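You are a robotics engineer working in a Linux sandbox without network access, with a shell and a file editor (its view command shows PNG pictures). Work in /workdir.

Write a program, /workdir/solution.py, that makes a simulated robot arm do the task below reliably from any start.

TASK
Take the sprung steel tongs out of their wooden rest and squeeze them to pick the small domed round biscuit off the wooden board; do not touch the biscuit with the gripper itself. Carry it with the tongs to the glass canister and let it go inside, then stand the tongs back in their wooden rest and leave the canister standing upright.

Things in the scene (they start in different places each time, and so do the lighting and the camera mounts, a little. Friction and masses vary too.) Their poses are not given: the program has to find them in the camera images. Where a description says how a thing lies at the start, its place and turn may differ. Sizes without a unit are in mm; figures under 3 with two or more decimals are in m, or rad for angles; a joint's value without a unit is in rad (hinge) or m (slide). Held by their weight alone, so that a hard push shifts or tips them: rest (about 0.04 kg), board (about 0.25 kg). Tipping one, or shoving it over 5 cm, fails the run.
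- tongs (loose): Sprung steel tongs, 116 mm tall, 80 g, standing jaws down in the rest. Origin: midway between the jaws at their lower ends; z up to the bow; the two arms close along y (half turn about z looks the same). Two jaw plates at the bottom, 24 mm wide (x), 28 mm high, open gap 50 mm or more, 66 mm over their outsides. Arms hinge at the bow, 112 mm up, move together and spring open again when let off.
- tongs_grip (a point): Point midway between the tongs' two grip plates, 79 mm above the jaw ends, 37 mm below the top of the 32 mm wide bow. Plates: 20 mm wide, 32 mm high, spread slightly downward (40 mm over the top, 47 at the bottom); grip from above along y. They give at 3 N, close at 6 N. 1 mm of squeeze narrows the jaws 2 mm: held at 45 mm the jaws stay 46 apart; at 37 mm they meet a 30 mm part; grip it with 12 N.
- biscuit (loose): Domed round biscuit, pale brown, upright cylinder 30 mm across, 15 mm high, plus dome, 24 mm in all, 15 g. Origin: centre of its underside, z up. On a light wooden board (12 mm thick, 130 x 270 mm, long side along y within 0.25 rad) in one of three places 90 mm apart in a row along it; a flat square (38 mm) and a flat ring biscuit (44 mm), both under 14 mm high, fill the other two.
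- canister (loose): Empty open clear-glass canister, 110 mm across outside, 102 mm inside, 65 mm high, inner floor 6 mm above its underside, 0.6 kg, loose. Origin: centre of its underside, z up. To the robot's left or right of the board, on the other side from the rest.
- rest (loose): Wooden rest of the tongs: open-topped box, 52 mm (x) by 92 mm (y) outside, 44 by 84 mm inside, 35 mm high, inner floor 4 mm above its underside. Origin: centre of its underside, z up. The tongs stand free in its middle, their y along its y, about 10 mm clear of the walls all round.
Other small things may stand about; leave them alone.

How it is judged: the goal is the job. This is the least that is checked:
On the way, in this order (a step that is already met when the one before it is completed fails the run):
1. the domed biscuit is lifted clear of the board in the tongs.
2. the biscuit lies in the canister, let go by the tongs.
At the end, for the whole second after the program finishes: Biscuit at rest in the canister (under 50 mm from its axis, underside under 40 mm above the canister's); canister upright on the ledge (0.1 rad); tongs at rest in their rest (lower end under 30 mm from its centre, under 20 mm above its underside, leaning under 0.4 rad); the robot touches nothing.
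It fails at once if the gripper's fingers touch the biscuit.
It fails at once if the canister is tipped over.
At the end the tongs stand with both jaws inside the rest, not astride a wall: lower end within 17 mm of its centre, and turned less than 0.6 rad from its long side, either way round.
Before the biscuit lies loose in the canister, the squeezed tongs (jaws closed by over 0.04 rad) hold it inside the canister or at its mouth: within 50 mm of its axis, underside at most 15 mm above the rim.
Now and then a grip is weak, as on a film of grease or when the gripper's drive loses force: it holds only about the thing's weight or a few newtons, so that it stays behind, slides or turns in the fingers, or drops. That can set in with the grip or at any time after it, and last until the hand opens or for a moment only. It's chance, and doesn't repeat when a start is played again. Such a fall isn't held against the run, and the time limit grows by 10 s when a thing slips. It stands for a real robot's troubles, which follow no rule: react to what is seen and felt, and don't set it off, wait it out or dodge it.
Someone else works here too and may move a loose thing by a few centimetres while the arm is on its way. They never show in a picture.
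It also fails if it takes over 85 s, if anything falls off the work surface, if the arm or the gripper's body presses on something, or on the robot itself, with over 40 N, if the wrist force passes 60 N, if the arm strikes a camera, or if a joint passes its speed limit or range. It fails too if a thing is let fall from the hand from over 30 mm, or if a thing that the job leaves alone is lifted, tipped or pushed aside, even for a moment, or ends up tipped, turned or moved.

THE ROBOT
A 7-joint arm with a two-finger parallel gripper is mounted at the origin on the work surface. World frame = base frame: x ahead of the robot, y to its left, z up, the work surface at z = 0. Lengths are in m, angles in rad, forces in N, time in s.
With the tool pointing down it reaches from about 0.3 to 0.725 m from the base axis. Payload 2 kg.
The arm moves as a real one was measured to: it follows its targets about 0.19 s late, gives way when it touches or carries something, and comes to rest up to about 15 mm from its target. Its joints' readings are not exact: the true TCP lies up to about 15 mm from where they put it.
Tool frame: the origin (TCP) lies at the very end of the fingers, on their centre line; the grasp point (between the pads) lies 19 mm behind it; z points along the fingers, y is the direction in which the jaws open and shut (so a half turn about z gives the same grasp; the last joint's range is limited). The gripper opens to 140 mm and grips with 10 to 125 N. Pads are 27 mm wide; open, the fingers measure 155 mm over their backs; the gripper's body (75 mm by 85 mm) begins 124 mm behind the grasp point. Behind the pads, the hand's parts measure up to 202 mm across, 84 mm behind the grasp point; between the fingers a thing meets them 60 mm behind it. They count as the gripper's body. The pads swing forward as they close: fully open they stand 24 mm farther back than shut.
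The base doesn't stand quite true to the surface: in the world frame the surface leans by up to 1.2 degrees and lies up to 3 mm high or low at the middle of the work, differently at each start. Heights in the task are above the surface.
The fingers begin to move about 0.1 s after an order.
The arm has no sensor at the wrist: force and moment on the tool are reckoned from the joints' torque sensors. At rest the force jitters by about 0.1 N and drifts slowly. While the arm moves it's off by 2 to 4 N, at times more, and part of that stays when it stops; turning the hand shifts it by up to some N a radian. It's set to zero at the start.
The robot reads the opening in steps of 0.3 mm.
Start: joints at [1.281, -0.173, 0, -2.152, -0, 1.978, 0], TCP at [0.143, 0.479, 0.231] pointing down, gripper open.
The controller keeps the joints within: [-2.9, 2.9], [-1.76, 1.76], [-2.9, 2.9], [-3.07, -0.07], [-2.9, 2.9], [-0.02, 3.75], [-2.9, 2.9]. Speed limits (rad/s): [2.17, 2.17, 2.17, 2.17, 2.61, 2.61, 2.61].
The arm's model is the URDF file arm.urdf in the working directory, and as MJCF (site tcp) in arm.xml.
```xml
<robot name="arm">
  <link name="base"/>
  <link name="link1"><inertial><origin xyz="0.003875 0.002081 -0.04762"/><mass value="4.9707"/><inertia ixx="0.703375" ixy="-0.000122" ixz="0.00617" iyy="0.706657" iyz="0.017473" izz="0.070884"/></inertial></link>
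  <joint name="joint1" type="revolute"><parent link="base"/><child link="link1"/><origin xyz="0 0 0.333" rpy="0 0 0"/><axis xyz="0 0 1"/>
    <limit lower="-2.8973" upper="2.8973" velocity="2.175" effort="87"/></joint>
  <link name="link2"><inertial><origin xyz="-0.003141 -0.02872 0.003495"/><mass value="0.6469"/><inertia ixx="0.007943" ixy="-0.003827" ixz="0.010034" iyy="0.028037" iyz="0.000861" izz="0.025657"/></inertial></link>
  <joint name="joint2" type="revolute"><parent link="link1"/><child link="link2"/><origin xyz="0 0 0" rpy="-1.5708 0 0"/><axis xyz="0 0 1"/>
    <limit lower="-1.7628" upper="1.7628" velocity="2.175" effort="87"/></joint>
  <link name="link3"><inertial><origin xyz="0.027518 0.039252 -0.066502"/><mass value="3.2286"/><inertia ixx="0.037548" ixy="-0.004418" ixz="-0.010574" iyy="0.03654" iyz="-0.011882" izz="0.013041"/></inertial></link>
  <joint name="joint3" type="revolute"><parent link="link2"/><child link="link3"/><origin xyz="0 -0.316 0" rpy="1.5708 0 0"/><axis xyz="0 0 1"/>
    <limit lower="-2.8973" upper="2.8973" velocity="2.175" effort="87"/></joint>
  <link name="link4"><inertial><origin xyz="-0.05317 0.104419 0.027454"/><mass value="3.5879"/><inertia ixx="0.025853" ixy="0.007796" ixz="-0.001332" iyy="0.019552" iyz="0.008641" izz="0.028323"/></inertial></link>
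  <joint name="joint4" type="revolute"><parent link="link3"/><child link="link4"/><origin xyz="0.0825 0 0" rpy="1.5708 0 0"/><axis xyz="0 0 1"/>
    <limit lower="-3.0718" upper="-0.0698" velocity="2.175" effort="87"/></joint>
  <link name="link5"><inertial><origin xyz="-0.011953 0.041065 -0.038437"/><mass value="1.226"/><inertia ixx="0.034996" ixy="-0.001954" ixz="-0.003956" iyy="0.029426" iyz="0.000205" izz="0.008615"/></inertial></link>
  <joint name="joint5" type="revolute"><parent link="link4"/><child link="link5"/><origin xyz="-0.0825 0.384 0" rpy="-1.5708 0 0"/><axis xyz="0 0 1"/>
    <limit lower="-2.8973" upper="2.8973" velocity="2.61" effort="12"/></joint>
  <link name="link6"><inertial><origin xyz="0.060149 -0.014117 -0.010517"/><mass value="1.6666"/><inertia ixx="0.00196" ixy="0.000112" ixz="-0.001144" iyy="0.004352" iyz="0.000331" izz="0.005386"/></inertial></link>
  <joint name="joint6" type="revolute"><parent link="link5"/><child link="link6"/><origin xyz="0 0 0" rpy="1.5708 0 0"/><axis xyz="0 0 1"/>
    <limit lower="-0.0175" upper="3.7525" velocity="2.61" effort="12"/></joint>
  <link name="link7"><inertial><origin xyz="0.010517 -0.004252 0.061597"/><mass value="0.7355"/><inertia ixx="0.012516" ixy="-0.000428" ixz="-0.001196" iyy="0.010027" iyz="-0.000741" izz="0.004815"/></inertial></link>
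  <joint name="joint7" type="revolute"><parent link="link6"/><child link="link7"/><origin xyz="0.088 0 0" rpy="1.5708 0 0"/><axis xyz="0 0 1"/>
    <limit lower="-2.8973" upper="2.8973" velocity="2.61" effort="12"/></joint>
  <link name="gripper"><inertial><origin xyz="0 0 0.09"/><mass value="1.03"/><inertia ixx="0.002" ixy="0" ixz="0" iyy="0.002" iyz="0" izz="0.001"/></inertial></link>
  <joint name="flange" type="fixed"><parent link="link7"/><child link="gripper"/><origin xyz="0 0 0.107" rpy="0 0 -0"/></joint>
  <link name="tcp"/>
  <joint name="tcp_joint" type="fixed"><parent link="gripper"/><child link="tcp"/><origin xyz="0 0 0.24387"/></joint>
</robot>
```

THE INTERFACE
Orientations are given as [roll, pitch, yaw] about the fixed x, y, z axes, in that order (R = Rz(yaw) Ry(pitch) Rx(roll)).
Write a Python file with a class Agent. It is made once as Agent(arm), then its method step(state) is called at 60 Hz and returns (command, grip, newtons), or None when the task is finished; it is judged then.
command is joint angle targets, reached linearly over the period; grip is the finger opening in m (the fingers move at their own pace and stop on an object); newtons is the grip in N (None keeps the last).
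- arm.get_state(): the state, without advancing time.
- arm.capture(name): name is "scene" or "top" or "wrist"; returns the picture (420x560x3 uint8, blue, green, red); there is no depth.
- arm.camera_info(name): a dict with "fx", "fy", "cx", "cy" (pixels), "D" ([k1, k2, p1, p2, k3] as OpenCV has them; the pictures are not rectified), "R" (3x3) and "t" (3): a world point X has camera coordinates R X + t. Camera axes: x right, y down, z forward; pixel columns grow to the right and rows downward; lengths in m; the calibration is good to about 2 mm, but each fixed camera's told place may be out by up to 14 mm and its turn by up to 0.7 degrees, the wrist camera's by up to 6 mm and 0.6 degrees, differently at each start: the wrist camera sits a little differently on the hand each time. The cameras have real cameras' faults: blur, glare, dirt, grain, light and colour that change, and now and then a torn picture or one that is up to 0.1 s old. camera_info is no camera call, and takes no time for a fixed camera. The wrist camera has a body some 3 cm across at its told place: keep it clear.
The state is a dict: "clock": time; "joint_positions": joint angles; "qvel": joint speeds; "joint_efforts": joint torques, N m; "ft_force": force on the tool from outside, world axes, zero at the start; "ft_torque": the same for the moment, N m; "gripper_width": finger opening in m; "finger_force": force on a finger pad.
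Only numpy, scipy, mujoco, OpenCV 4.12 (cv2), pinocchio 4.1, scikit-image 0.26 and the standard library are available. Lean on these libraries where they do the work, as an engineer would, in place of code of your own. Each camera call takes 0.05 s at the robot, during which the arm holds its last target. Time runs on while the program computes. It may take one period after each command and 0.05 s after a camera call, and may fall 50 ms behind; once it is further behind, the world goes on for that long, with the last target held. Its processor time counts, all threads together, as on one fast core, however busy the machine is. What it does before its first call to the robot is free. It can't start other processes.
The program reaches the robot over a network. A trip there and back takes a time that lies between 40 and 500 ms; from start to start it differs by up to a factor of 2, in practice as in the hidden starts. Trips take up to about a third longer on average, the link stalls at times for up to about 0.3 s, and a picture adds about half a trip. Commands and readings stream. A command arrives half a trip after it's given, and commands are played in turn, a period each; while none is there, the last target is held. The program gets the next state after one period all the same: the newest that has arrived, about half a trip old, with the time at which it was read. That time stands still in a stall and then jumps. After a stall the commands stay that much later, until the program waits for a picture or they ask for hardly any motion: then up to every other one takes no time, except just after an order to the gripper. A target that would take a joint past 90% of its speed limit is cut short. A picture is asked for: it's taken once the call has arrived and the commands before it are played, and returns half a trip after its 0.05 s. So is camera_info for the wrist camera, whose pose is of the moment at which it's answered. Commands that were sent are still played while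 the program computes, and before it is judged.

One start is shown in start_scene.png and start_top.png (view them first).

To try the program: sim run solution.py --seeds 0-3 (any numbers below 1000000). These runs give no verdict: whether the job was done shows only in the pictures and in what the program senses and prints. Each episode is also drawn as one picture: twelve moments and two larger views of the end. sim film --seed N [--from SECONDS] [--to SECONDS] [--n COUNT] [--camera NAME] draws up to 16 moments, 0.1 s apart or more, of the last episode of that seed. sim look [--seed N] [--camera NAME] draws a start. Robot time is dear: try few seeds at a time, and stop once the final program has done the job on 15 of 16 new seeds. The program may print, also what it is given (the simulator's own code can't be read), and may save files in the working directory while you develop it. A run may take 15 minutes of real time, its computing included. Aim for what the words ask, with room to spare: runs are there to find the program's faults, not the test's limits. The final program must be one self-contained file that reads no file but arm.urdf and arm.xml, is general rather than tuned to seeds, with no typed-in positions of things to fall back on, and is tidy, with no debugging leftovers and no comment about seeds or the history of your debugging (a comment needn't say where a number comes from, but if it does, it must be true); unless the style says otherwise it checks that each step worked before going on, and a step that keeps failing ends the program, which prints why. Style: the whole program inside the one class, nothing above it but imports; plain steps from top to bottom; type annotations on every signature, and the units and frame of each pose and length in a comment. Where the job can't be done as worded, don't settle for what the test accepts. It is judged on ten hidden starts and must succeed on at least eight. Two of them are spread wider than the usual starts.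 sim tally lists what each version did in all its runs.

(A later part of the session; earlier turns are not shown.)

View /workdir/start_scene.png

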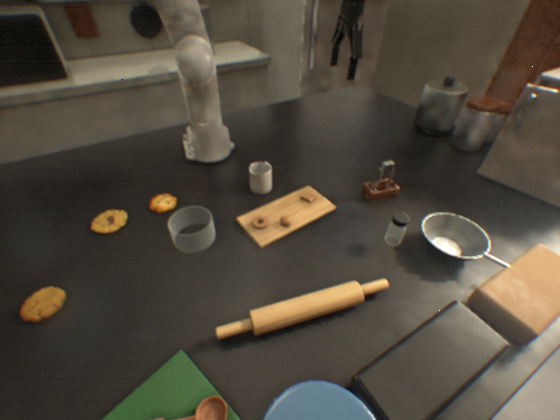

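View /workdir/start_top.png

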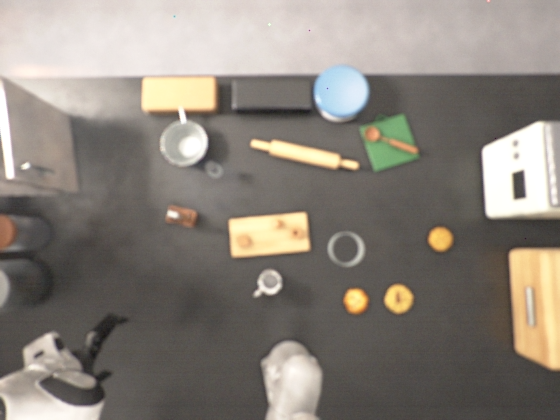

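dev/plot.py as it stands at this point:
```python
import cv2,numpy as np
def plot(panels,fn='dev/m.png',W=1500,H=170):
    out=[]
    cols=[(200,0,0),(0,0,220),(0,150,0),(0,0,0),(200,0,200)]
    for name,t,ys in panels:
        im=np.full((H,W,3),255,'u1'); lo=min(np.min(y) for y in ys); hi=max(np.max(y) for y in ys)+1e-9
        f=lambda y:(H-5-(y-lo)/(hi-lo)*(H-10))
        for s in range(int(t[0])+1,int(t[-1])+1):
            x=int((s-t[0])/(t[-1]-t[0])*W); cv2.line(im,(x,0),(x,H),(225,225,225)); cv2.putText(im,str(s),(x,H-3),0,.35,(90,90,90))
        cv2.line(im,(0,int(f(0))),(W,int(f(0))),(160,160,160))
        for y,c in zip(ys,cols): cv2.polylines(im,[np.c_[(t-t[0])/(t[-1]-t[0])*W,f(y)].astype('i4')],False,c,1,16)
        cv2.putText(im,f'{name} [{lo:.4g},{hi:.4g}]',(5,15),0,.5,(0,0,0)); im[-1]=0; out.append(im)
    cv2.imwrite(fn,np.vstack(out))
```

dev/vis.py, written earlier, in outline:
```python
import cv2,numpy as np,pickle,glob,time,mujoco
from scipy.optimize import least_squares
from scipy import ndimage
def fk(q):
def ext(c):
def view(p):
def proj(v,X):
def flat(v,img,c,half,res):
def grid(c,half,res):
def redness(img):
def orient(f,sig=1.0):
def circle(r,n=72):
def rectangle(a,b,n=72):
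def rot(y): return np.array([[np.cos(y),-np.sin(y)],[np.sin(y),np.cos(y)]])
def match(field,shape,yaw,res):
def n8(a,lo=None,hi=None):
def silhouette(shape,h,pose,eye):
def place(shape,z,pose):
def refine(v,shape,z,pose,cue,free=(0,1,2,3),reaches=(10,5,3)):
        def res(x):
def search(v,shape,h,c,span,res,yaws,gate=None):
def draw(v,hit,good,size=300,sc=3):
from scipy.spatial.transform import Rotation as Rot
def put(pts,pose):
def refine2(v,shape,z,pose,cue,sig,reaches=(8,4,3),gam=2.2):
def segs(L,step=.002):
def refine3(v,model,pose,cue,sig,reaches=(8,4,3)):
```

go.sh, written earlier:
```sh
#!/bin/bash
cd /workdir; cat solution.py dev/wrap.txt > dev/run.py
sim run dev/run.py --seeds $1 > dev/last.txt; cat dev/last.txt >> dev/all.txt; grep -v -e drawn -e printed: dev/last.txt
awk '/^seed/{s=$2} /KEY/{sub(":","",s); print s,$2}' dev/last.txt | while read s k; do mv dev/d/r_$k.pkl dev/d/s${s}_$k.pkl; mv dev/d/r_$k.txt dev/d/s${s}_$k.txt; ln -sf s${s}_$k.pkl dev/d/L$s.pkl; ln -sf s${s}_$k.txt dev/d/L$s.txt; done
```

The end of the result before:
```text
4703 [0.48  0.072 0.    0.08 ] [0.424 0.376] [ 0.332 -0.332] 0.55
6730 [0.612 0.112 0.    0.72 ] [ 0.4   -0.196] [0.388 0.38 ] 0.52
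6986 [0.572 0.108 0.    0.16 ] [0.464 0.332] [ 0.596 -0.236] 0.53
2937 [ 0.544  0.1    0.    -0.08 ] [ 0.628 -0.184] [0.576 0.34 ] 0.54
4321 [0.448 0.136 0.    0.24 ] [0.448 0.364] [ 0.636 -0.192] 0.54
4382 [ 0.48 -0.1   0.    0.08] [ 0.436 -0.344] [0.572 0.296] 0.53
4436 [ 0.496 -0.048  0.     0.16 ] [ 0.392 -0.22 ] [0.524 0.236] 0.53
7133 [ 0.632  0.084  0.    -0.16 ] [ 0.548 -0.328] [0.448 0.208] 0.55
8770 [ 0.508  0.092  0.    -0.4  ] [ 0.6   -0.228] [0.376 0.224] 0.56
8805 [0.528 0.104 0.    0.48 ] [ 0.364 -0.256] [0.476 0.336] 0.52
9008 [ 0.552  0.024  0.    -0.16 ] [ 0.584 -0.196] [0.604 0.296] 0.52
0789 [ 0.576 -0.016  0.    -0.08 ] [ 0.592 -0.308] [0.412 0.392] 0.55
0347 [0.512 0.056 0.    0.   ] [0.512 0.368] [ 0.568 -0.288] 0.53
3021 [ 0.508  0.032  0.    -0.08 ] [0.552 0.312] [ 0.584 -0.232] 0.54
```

```bash
cd /workdir; dev/go.sh 26; cat dev/d/L26.txt; cat > dev/sheet.py <<'E'
import pickle,sys,cv2,numpy as np
# sheet.py seed [indices] [crop]
P=pickle.load(open(f'dev/d/L{sys.argv[1]}.pkl','rb'))['pics']
idx=eval(sys.argv[2]) if len(sys.argv)>2 else range(2,len(P))
ims=[]
for i in idx:
    im=P[i][2]
    if len(sys.argv)>3: im=cv2.resize(im[150:350,150:350],None,fx=3,fy=3,interpolation=cv2.INTER_CUBIC)
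    else: im=cv2.resize(im,None,fx=.7,fy=.7,interpolation=cv2.INTER_AREA)
    cv2.putText(im,P[i][0]+f" {P[i][3]['clock']:.1f}",(3,14),0,.45,(0,255,0)); ims.append(im)
n=3 if len(sys.argv)>3 else 5
ims+=[ims[0]*0]*(-len(ims)%n)
cv2.imwrite('dev/m.png',np.vstack([np.hstack(ims[i:i+n]) for i in range(0,len(ims),n)]))
E
python dev/sheet.py 26
```

View /workdir/dev/m.png

```text
seed 26: ran (60.3 s, 1.1 s of it while the program computed)
  peaks (forces smoothed over 0.04 s; joint_speed as a share of its limit): {'wrist_N': 13.48, 'joint_speed': 0.37}
    KEY 20997711
1 run
  4.6 p2 search [526.  17.   0. -80.   0.   0.] 0.96
  4.6 p2 refine [ 525.6   17.3   -0.4 -110.8  -39.5   -0.6] 0.99
  4.6 p2 find_board [ 525.6   17.3   -0.4 -110.8  -39.5   -0.6]
  6.2 p3 refine [ 2.4  1.3 -4.2  0.9 -0.  -0. ] 0.5
  6.2 p3 refine [ 3.1  2.3 -2.1  1.  -0.  -0. ] 0.46
  6.2 p3 find_fingers None
  6.2 p3 search [ 522.6   38.3   -0.4 -110.8    0.     0. ] 0.85
  6.2 p3 refine [ 521.6   35.8   -2.  -136.     0.6   -4.5] 0.89
  6.2 p3 find_board [ 521.6   35.8   -2.  -136.     0.6   -4.5]
  6.2 p3 search [ 521.6   38.8   -2.  -136.     0.     0. ] 0.98
  6.2 p3 refine [ 520.1   39.1   -2.7 -132.5   -1.8    4.2] 0.99
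  6.2 p3 find_board [ 520.1   39.1   -2.7 -132.5   -1.8    4.2]
  6.2 p3 find_biscuit [ 507.1   33.1    9.3 -132.5    0.     0. ]
  9.0 p4 search [558.  324.   -2.7 118.2   0.    0. ] 0.69
  9.0 p4 refine [562.8 323.8  -0.1 130.    0.    0. ] 0.7
  9.0 p4 find_rest [562.8 323.8  -0.1 130.    0.    0. ]
 12.3 p4 settle 2.6 s [ 0.9  0.4 -1.5] F [ 0.2  0.5 -1.4]
 12.3 p5 search [556.8 323.8  -0.1 130.    0.    0. ] 0.76
 12.3 p5 refine [561.4 323.9  -0.3 133.4  -0.    0. ] 0.69
 12.3 p5 find_rest [561.4 323.9  -0.3 133.4  -0.    0. ]
 16.1 p5 settle 2.3 s [-0.  -0.4  0.6] F [ 0.6  0.9 -2.6]
 16.1 p6 search [555.4 317.9  -0.3 133.4   0.    0. ] 0.72
 16.1 p6 refine [557.6 321.5  -0.4 121.7   0.    0. ] 0.8
 16.1 p6 find_rest [557.6 321.5  -0.4 121.7   0.    0. ]
 17.9 p6 grip (0.044,) 44.1 3.2 F [ 0.5  0.3 -1.7]
 22.3 p9 find_biscuit [ 507.1   31.1    9.3 -132.5    0.     0. ]
 25.8 p9 settle 2.5 s [ 1.5 -0.7  0. ] F [-0.7  0.2 -0.8]
 25.8 p10 search [ 523.1   36.1   -2.7 -132.5    0.     0. ] 0.77
 25.8 p10 refine [ 519.6   35.6   -2.  -135.9   -2.2   -6.5] 0.78
 25.8 p10 find_board [ 519.6   35.6   -2.  -135.9   -2.2   -6.5]
 25.8 p10 find_biscuit [ 532.1   11.1    9.3 -132.5    0.     0. ]
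 29.5 p11 settle 2.3 s [ 2.5 -0.2  0.2] F [1.2 0.2 0.1]
 30.9 p12 grip (0.02,) 36.1 14.1 F [ 1.3 -0.7  2. ]
 35.2 p15 search [ 596.  -232.    -2.7    0.     0.     0. ] 0.56
 35.2 p15 find_canister [ 596.  -232.    -2.7    0.     0.     0. ]
 39.2 p15 settle 3.2 s [ 0.  -0.2  0.1] F [ 0.2  1.6 -1.9]
 39.2 p16 search [ 590.  -236.    -2.7    0.     0.     0. ] 0.6
 39.2 p16 find_canister [ 590.  -236.    -2.7    0.     0.     0. ]
 41.1 p16 settle 0.6 s [0.4 0.5 1.1] F [-0.9  0.2 -0.3]
 42.4 p17 grip (0.044,) 44.1 3.1 F [-1.   0.1  0.1]
 47.9 p20 search [557.4 323.9  -0.3 133.4   0.    0. ] 0.86
 47.9 p20 refine [563.5 326.4 -22.5 127.1   0.   -0. ] 0.86
 47.9 p20 find_rest [563.5 326.4 -22.5 127.1   0.   -0. ]
 51.6 p20 settle 2.5 s [-0.2 -0.3  0.4] F [ 0.6  1.2 -2.2]
 51.6 p21 search [559.5 316.4 -22.5 127.1   0.    0. ] 0.6
 51.6 p21 refine [566.3 316.9 -23.9 127.7  -0.   -0. ] 0.64
 51.6 p21 find_rest [566.3 316.9 -23.9 127.7  -0.   -0. ]
 55.3 p21 settle 2.6 s [1.  1.1 0.2] F [-0.7 -0.3 12.1]
 56.8 p21 grip (0.11,) 70.2 17.6 F [-0.   0.1  2.3]
```

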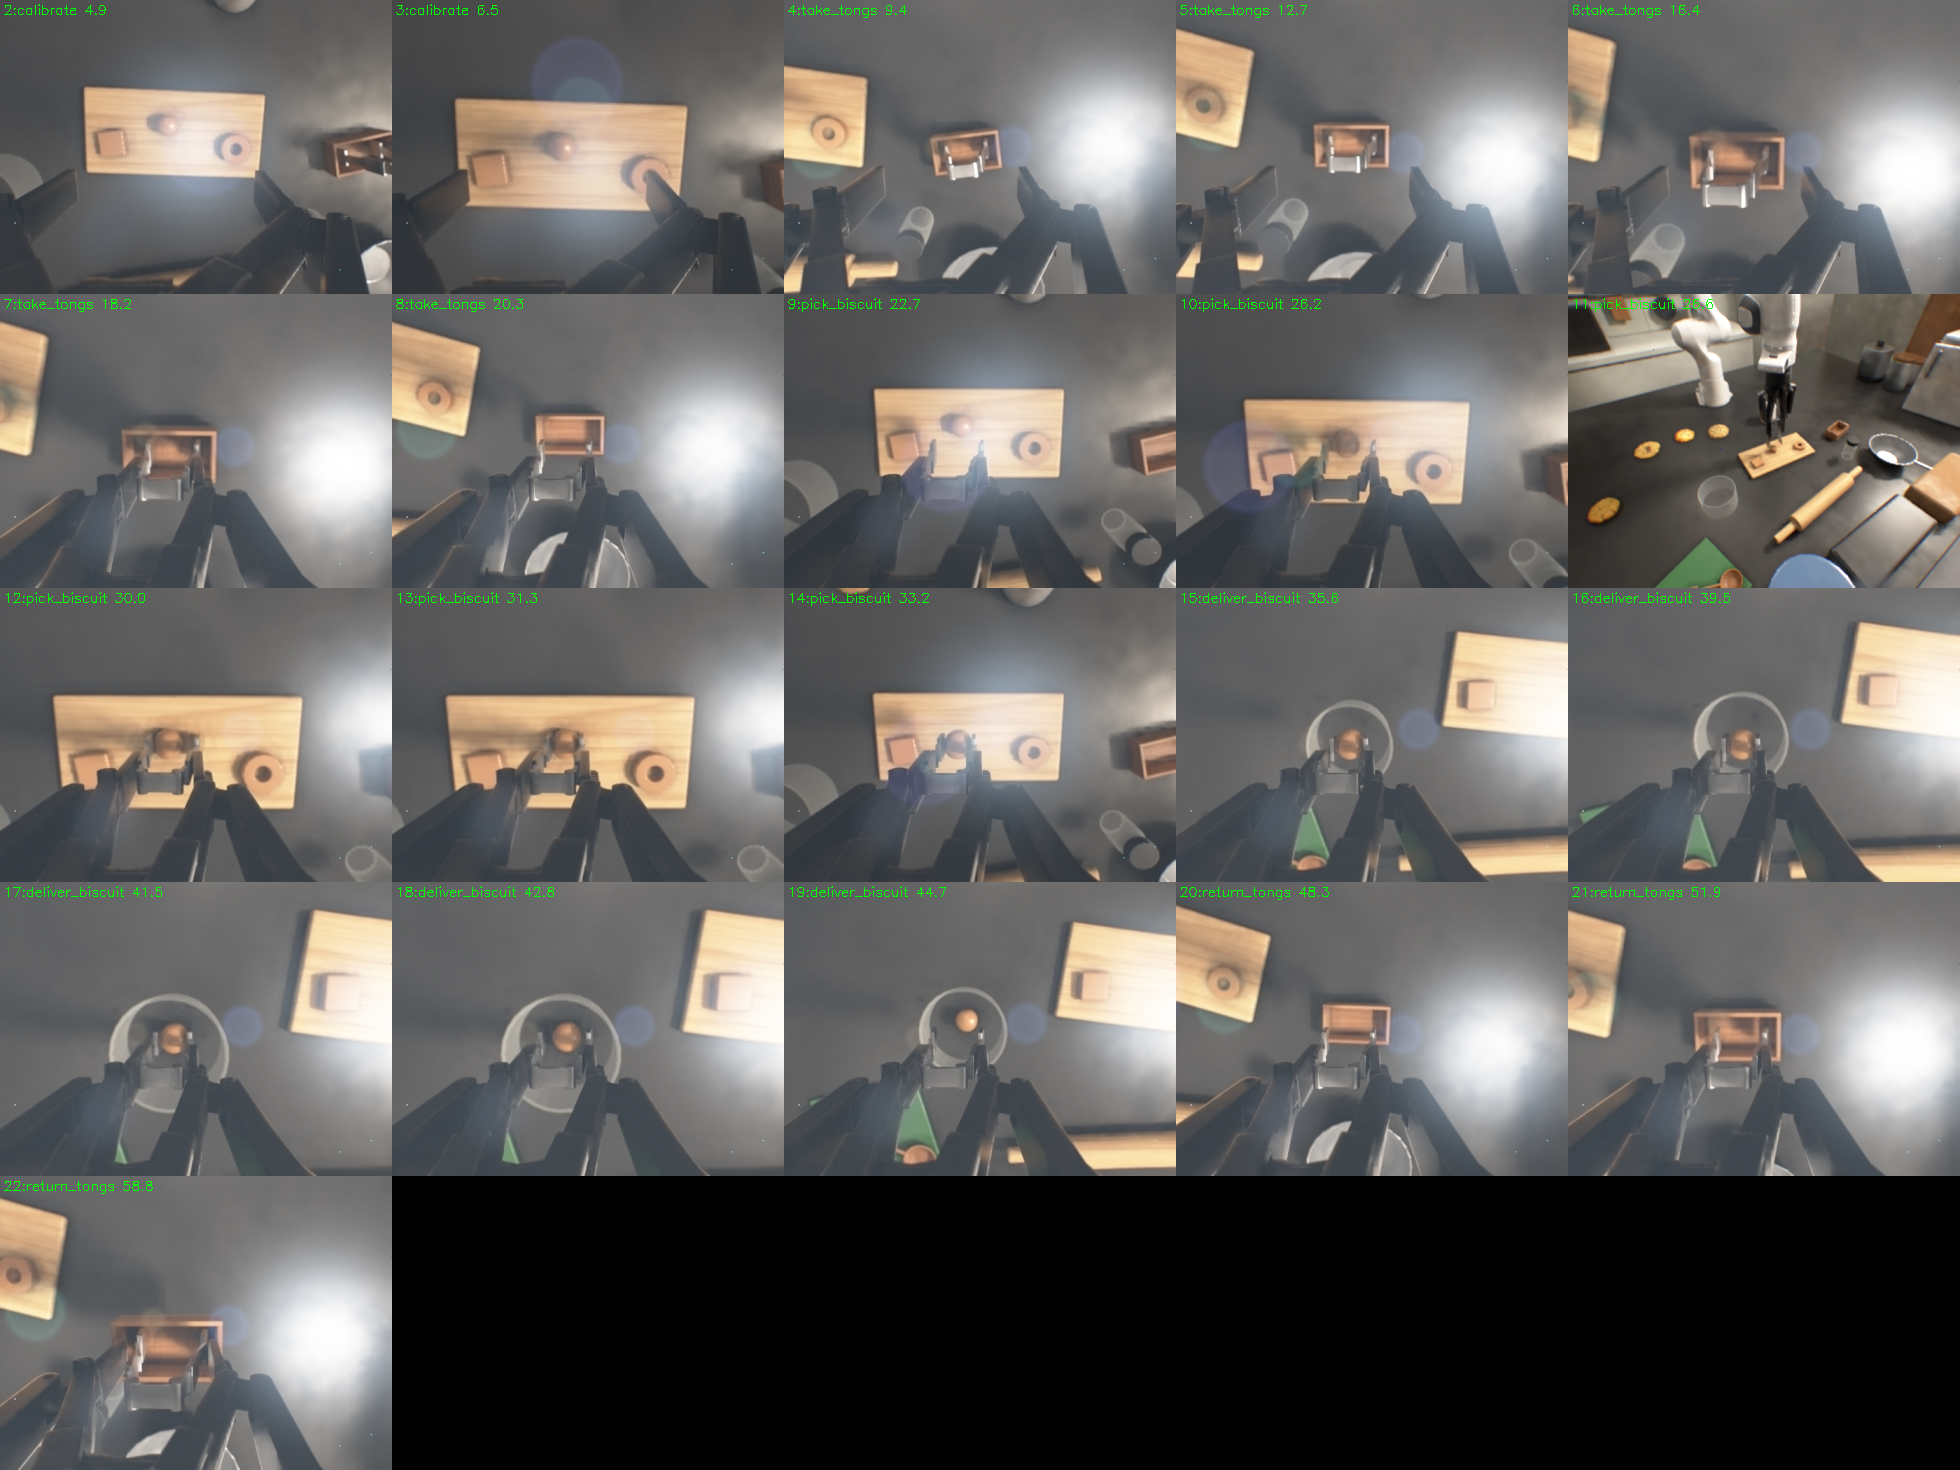

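```bash
cd /workdir; python dev/sheet.py 26 "[5,6,7,8,9,10,13,16,21]" c
```

View /workdir/dev/m.png

```bash
cd /workdir; sim film --seed 26 --from 17 --to 32 --n 4 --camera scene; cat > dev/trk.py <<'E'
import pickle,sys,numpy as np
sys.path.insert(0,'dev'); from plot import plot; from vis import fk
L=pickle.load(open(f'dev/d/L{sys.argv[1]}.pkl','rb'))['log']
t=np.array([l[0]['clock'] for l in L]); k=(t>float(sys.argv[2]))&(t<float(sys.argv[3])); L=[l for l,b in zip(L,k) if b]; t=t[k]
p=np.array([fk(l[0]['joint_positions']+l[5])[:3,3] for l in L]); g=np.array([l[4] for l in L]); e=np.clip((p-g)*1e3,-12,12)
dq=np.clip(np.array([l[0]['joint_positions']-l[1] for l in L])*1e3,-40,40); tr=np.array([l[2] for l in L])*1e3
F=np.array([l[0]['ft_force'] for l in L])
plot([('err xyz',t,e.T),('z',t,[g[:,2],p[:,2]]),('dq1357',t,dq.T[[0,2,4,6]]),('dq246',t,dq.T[[1,3,5]]),('trim246',t,tr.T[[1,3,5]]),('F',t,F.T),('w',t,[np.array([l[3] for l in L]),np.array([l[0]['gripper_width'] for l in L])]),('ff',t,[np.array([l[0]['finger_force'] for l in L])])],'dev/m2.png',1800,180)
E
python dev/trk.py 26 8 45
```

View /workdir/dev/m2.png

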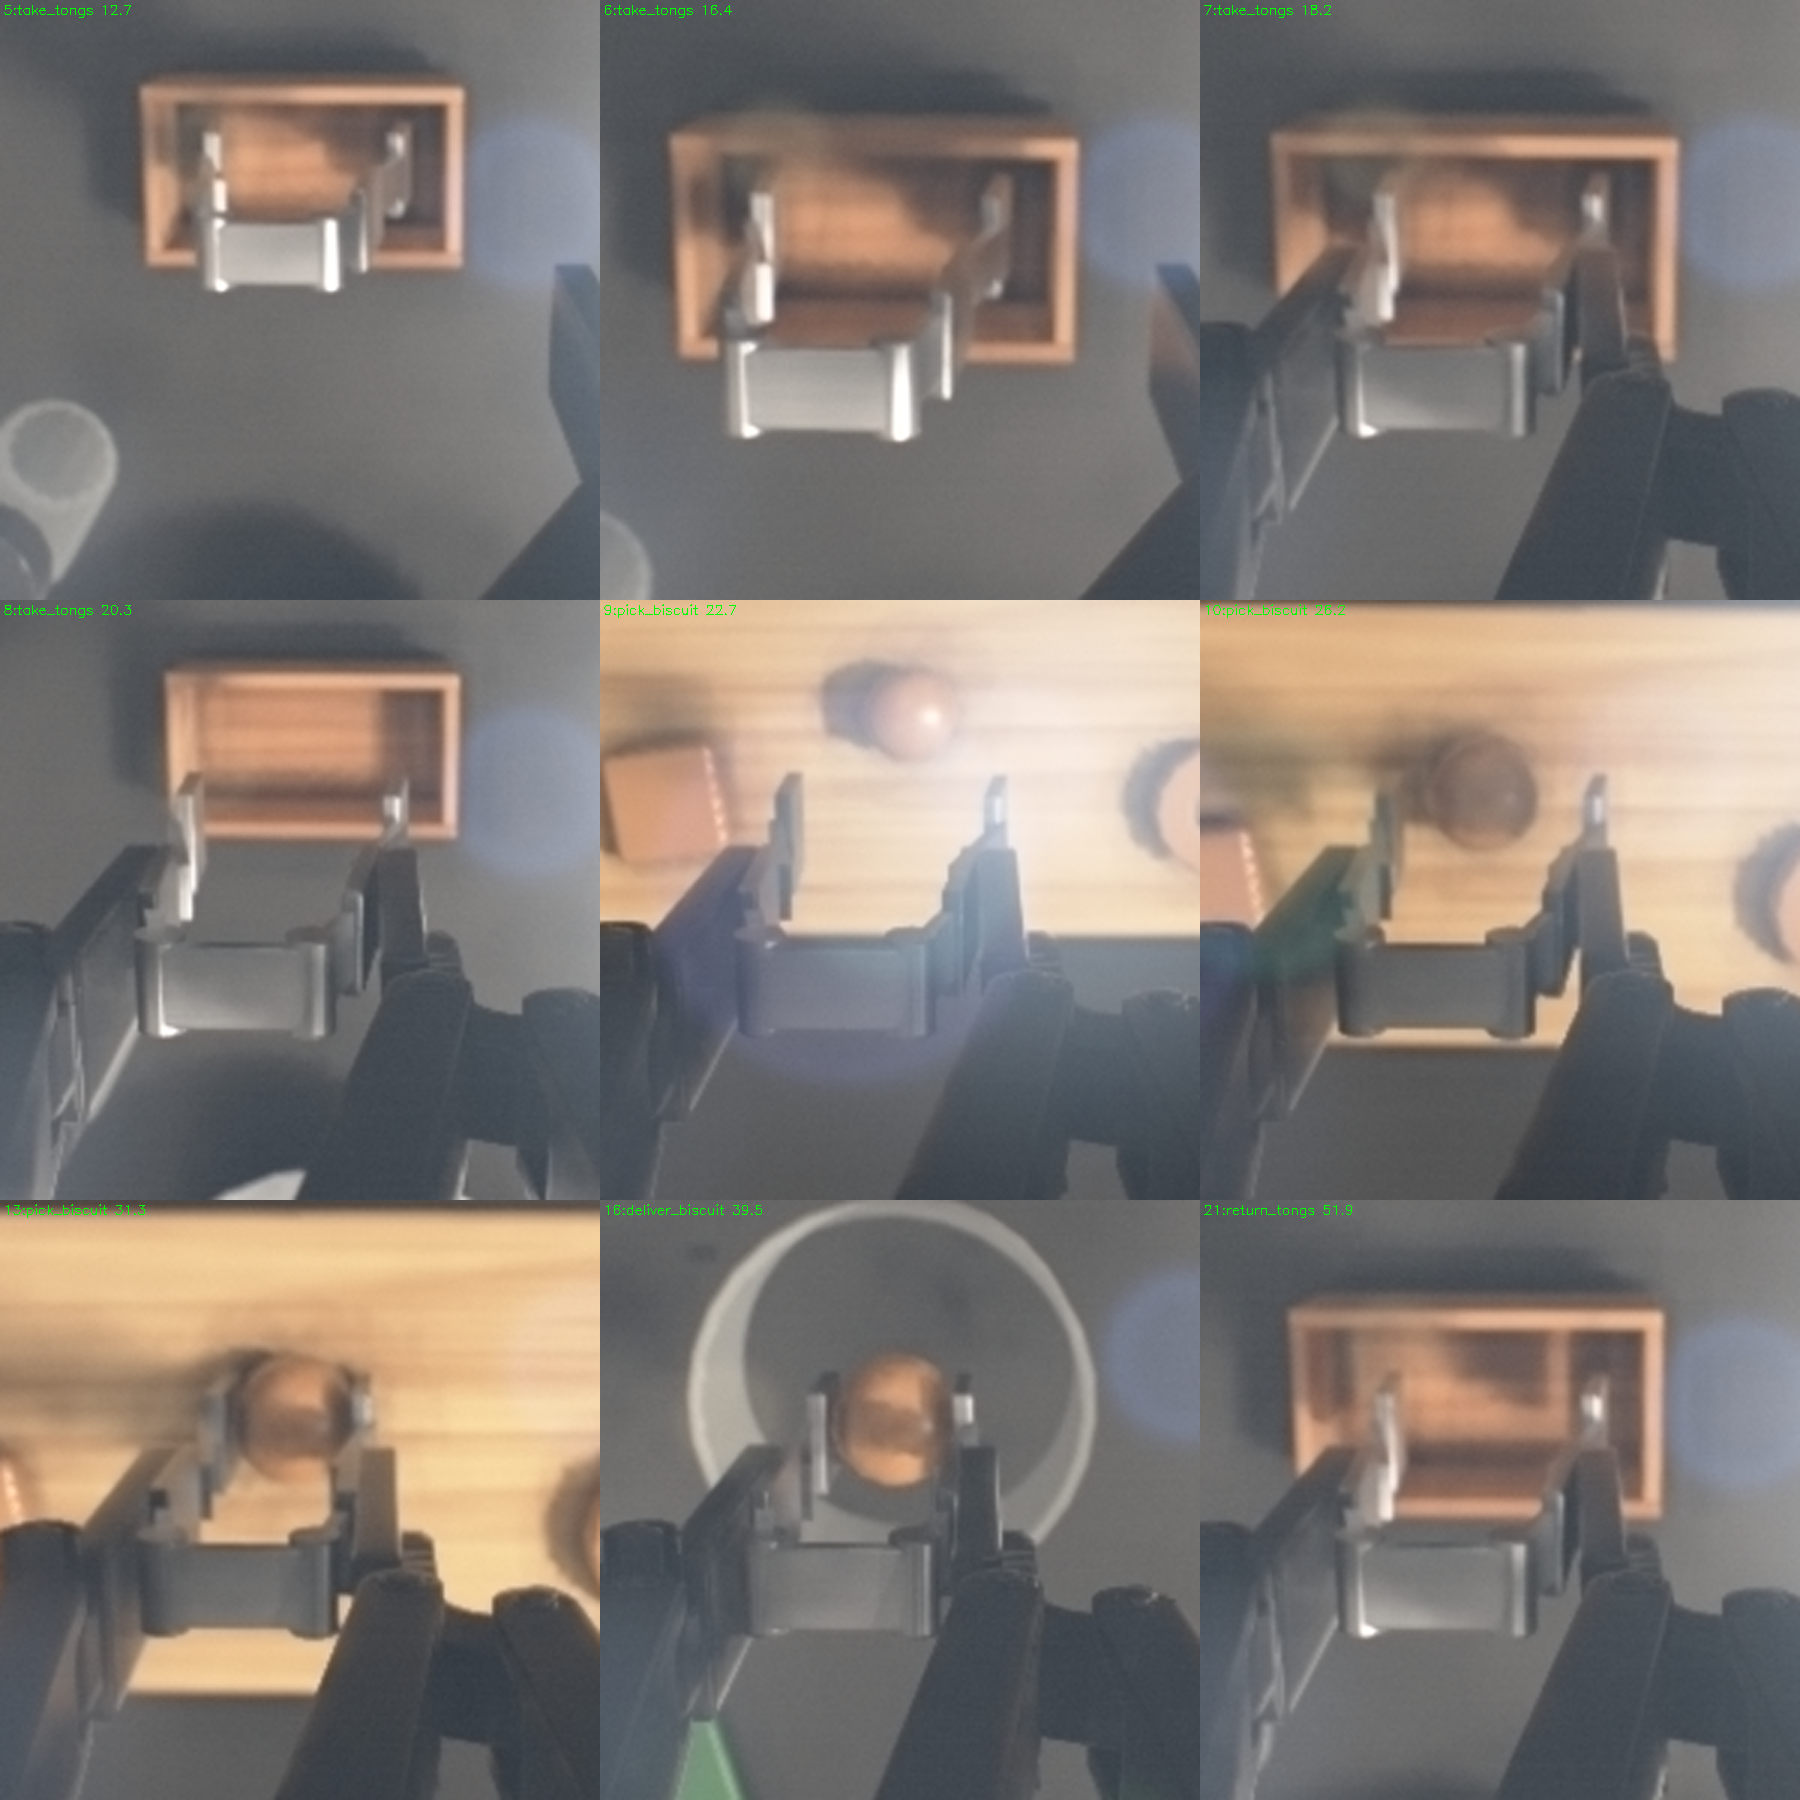

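```text
picture: /workdir/pics/part_0_26.png
```

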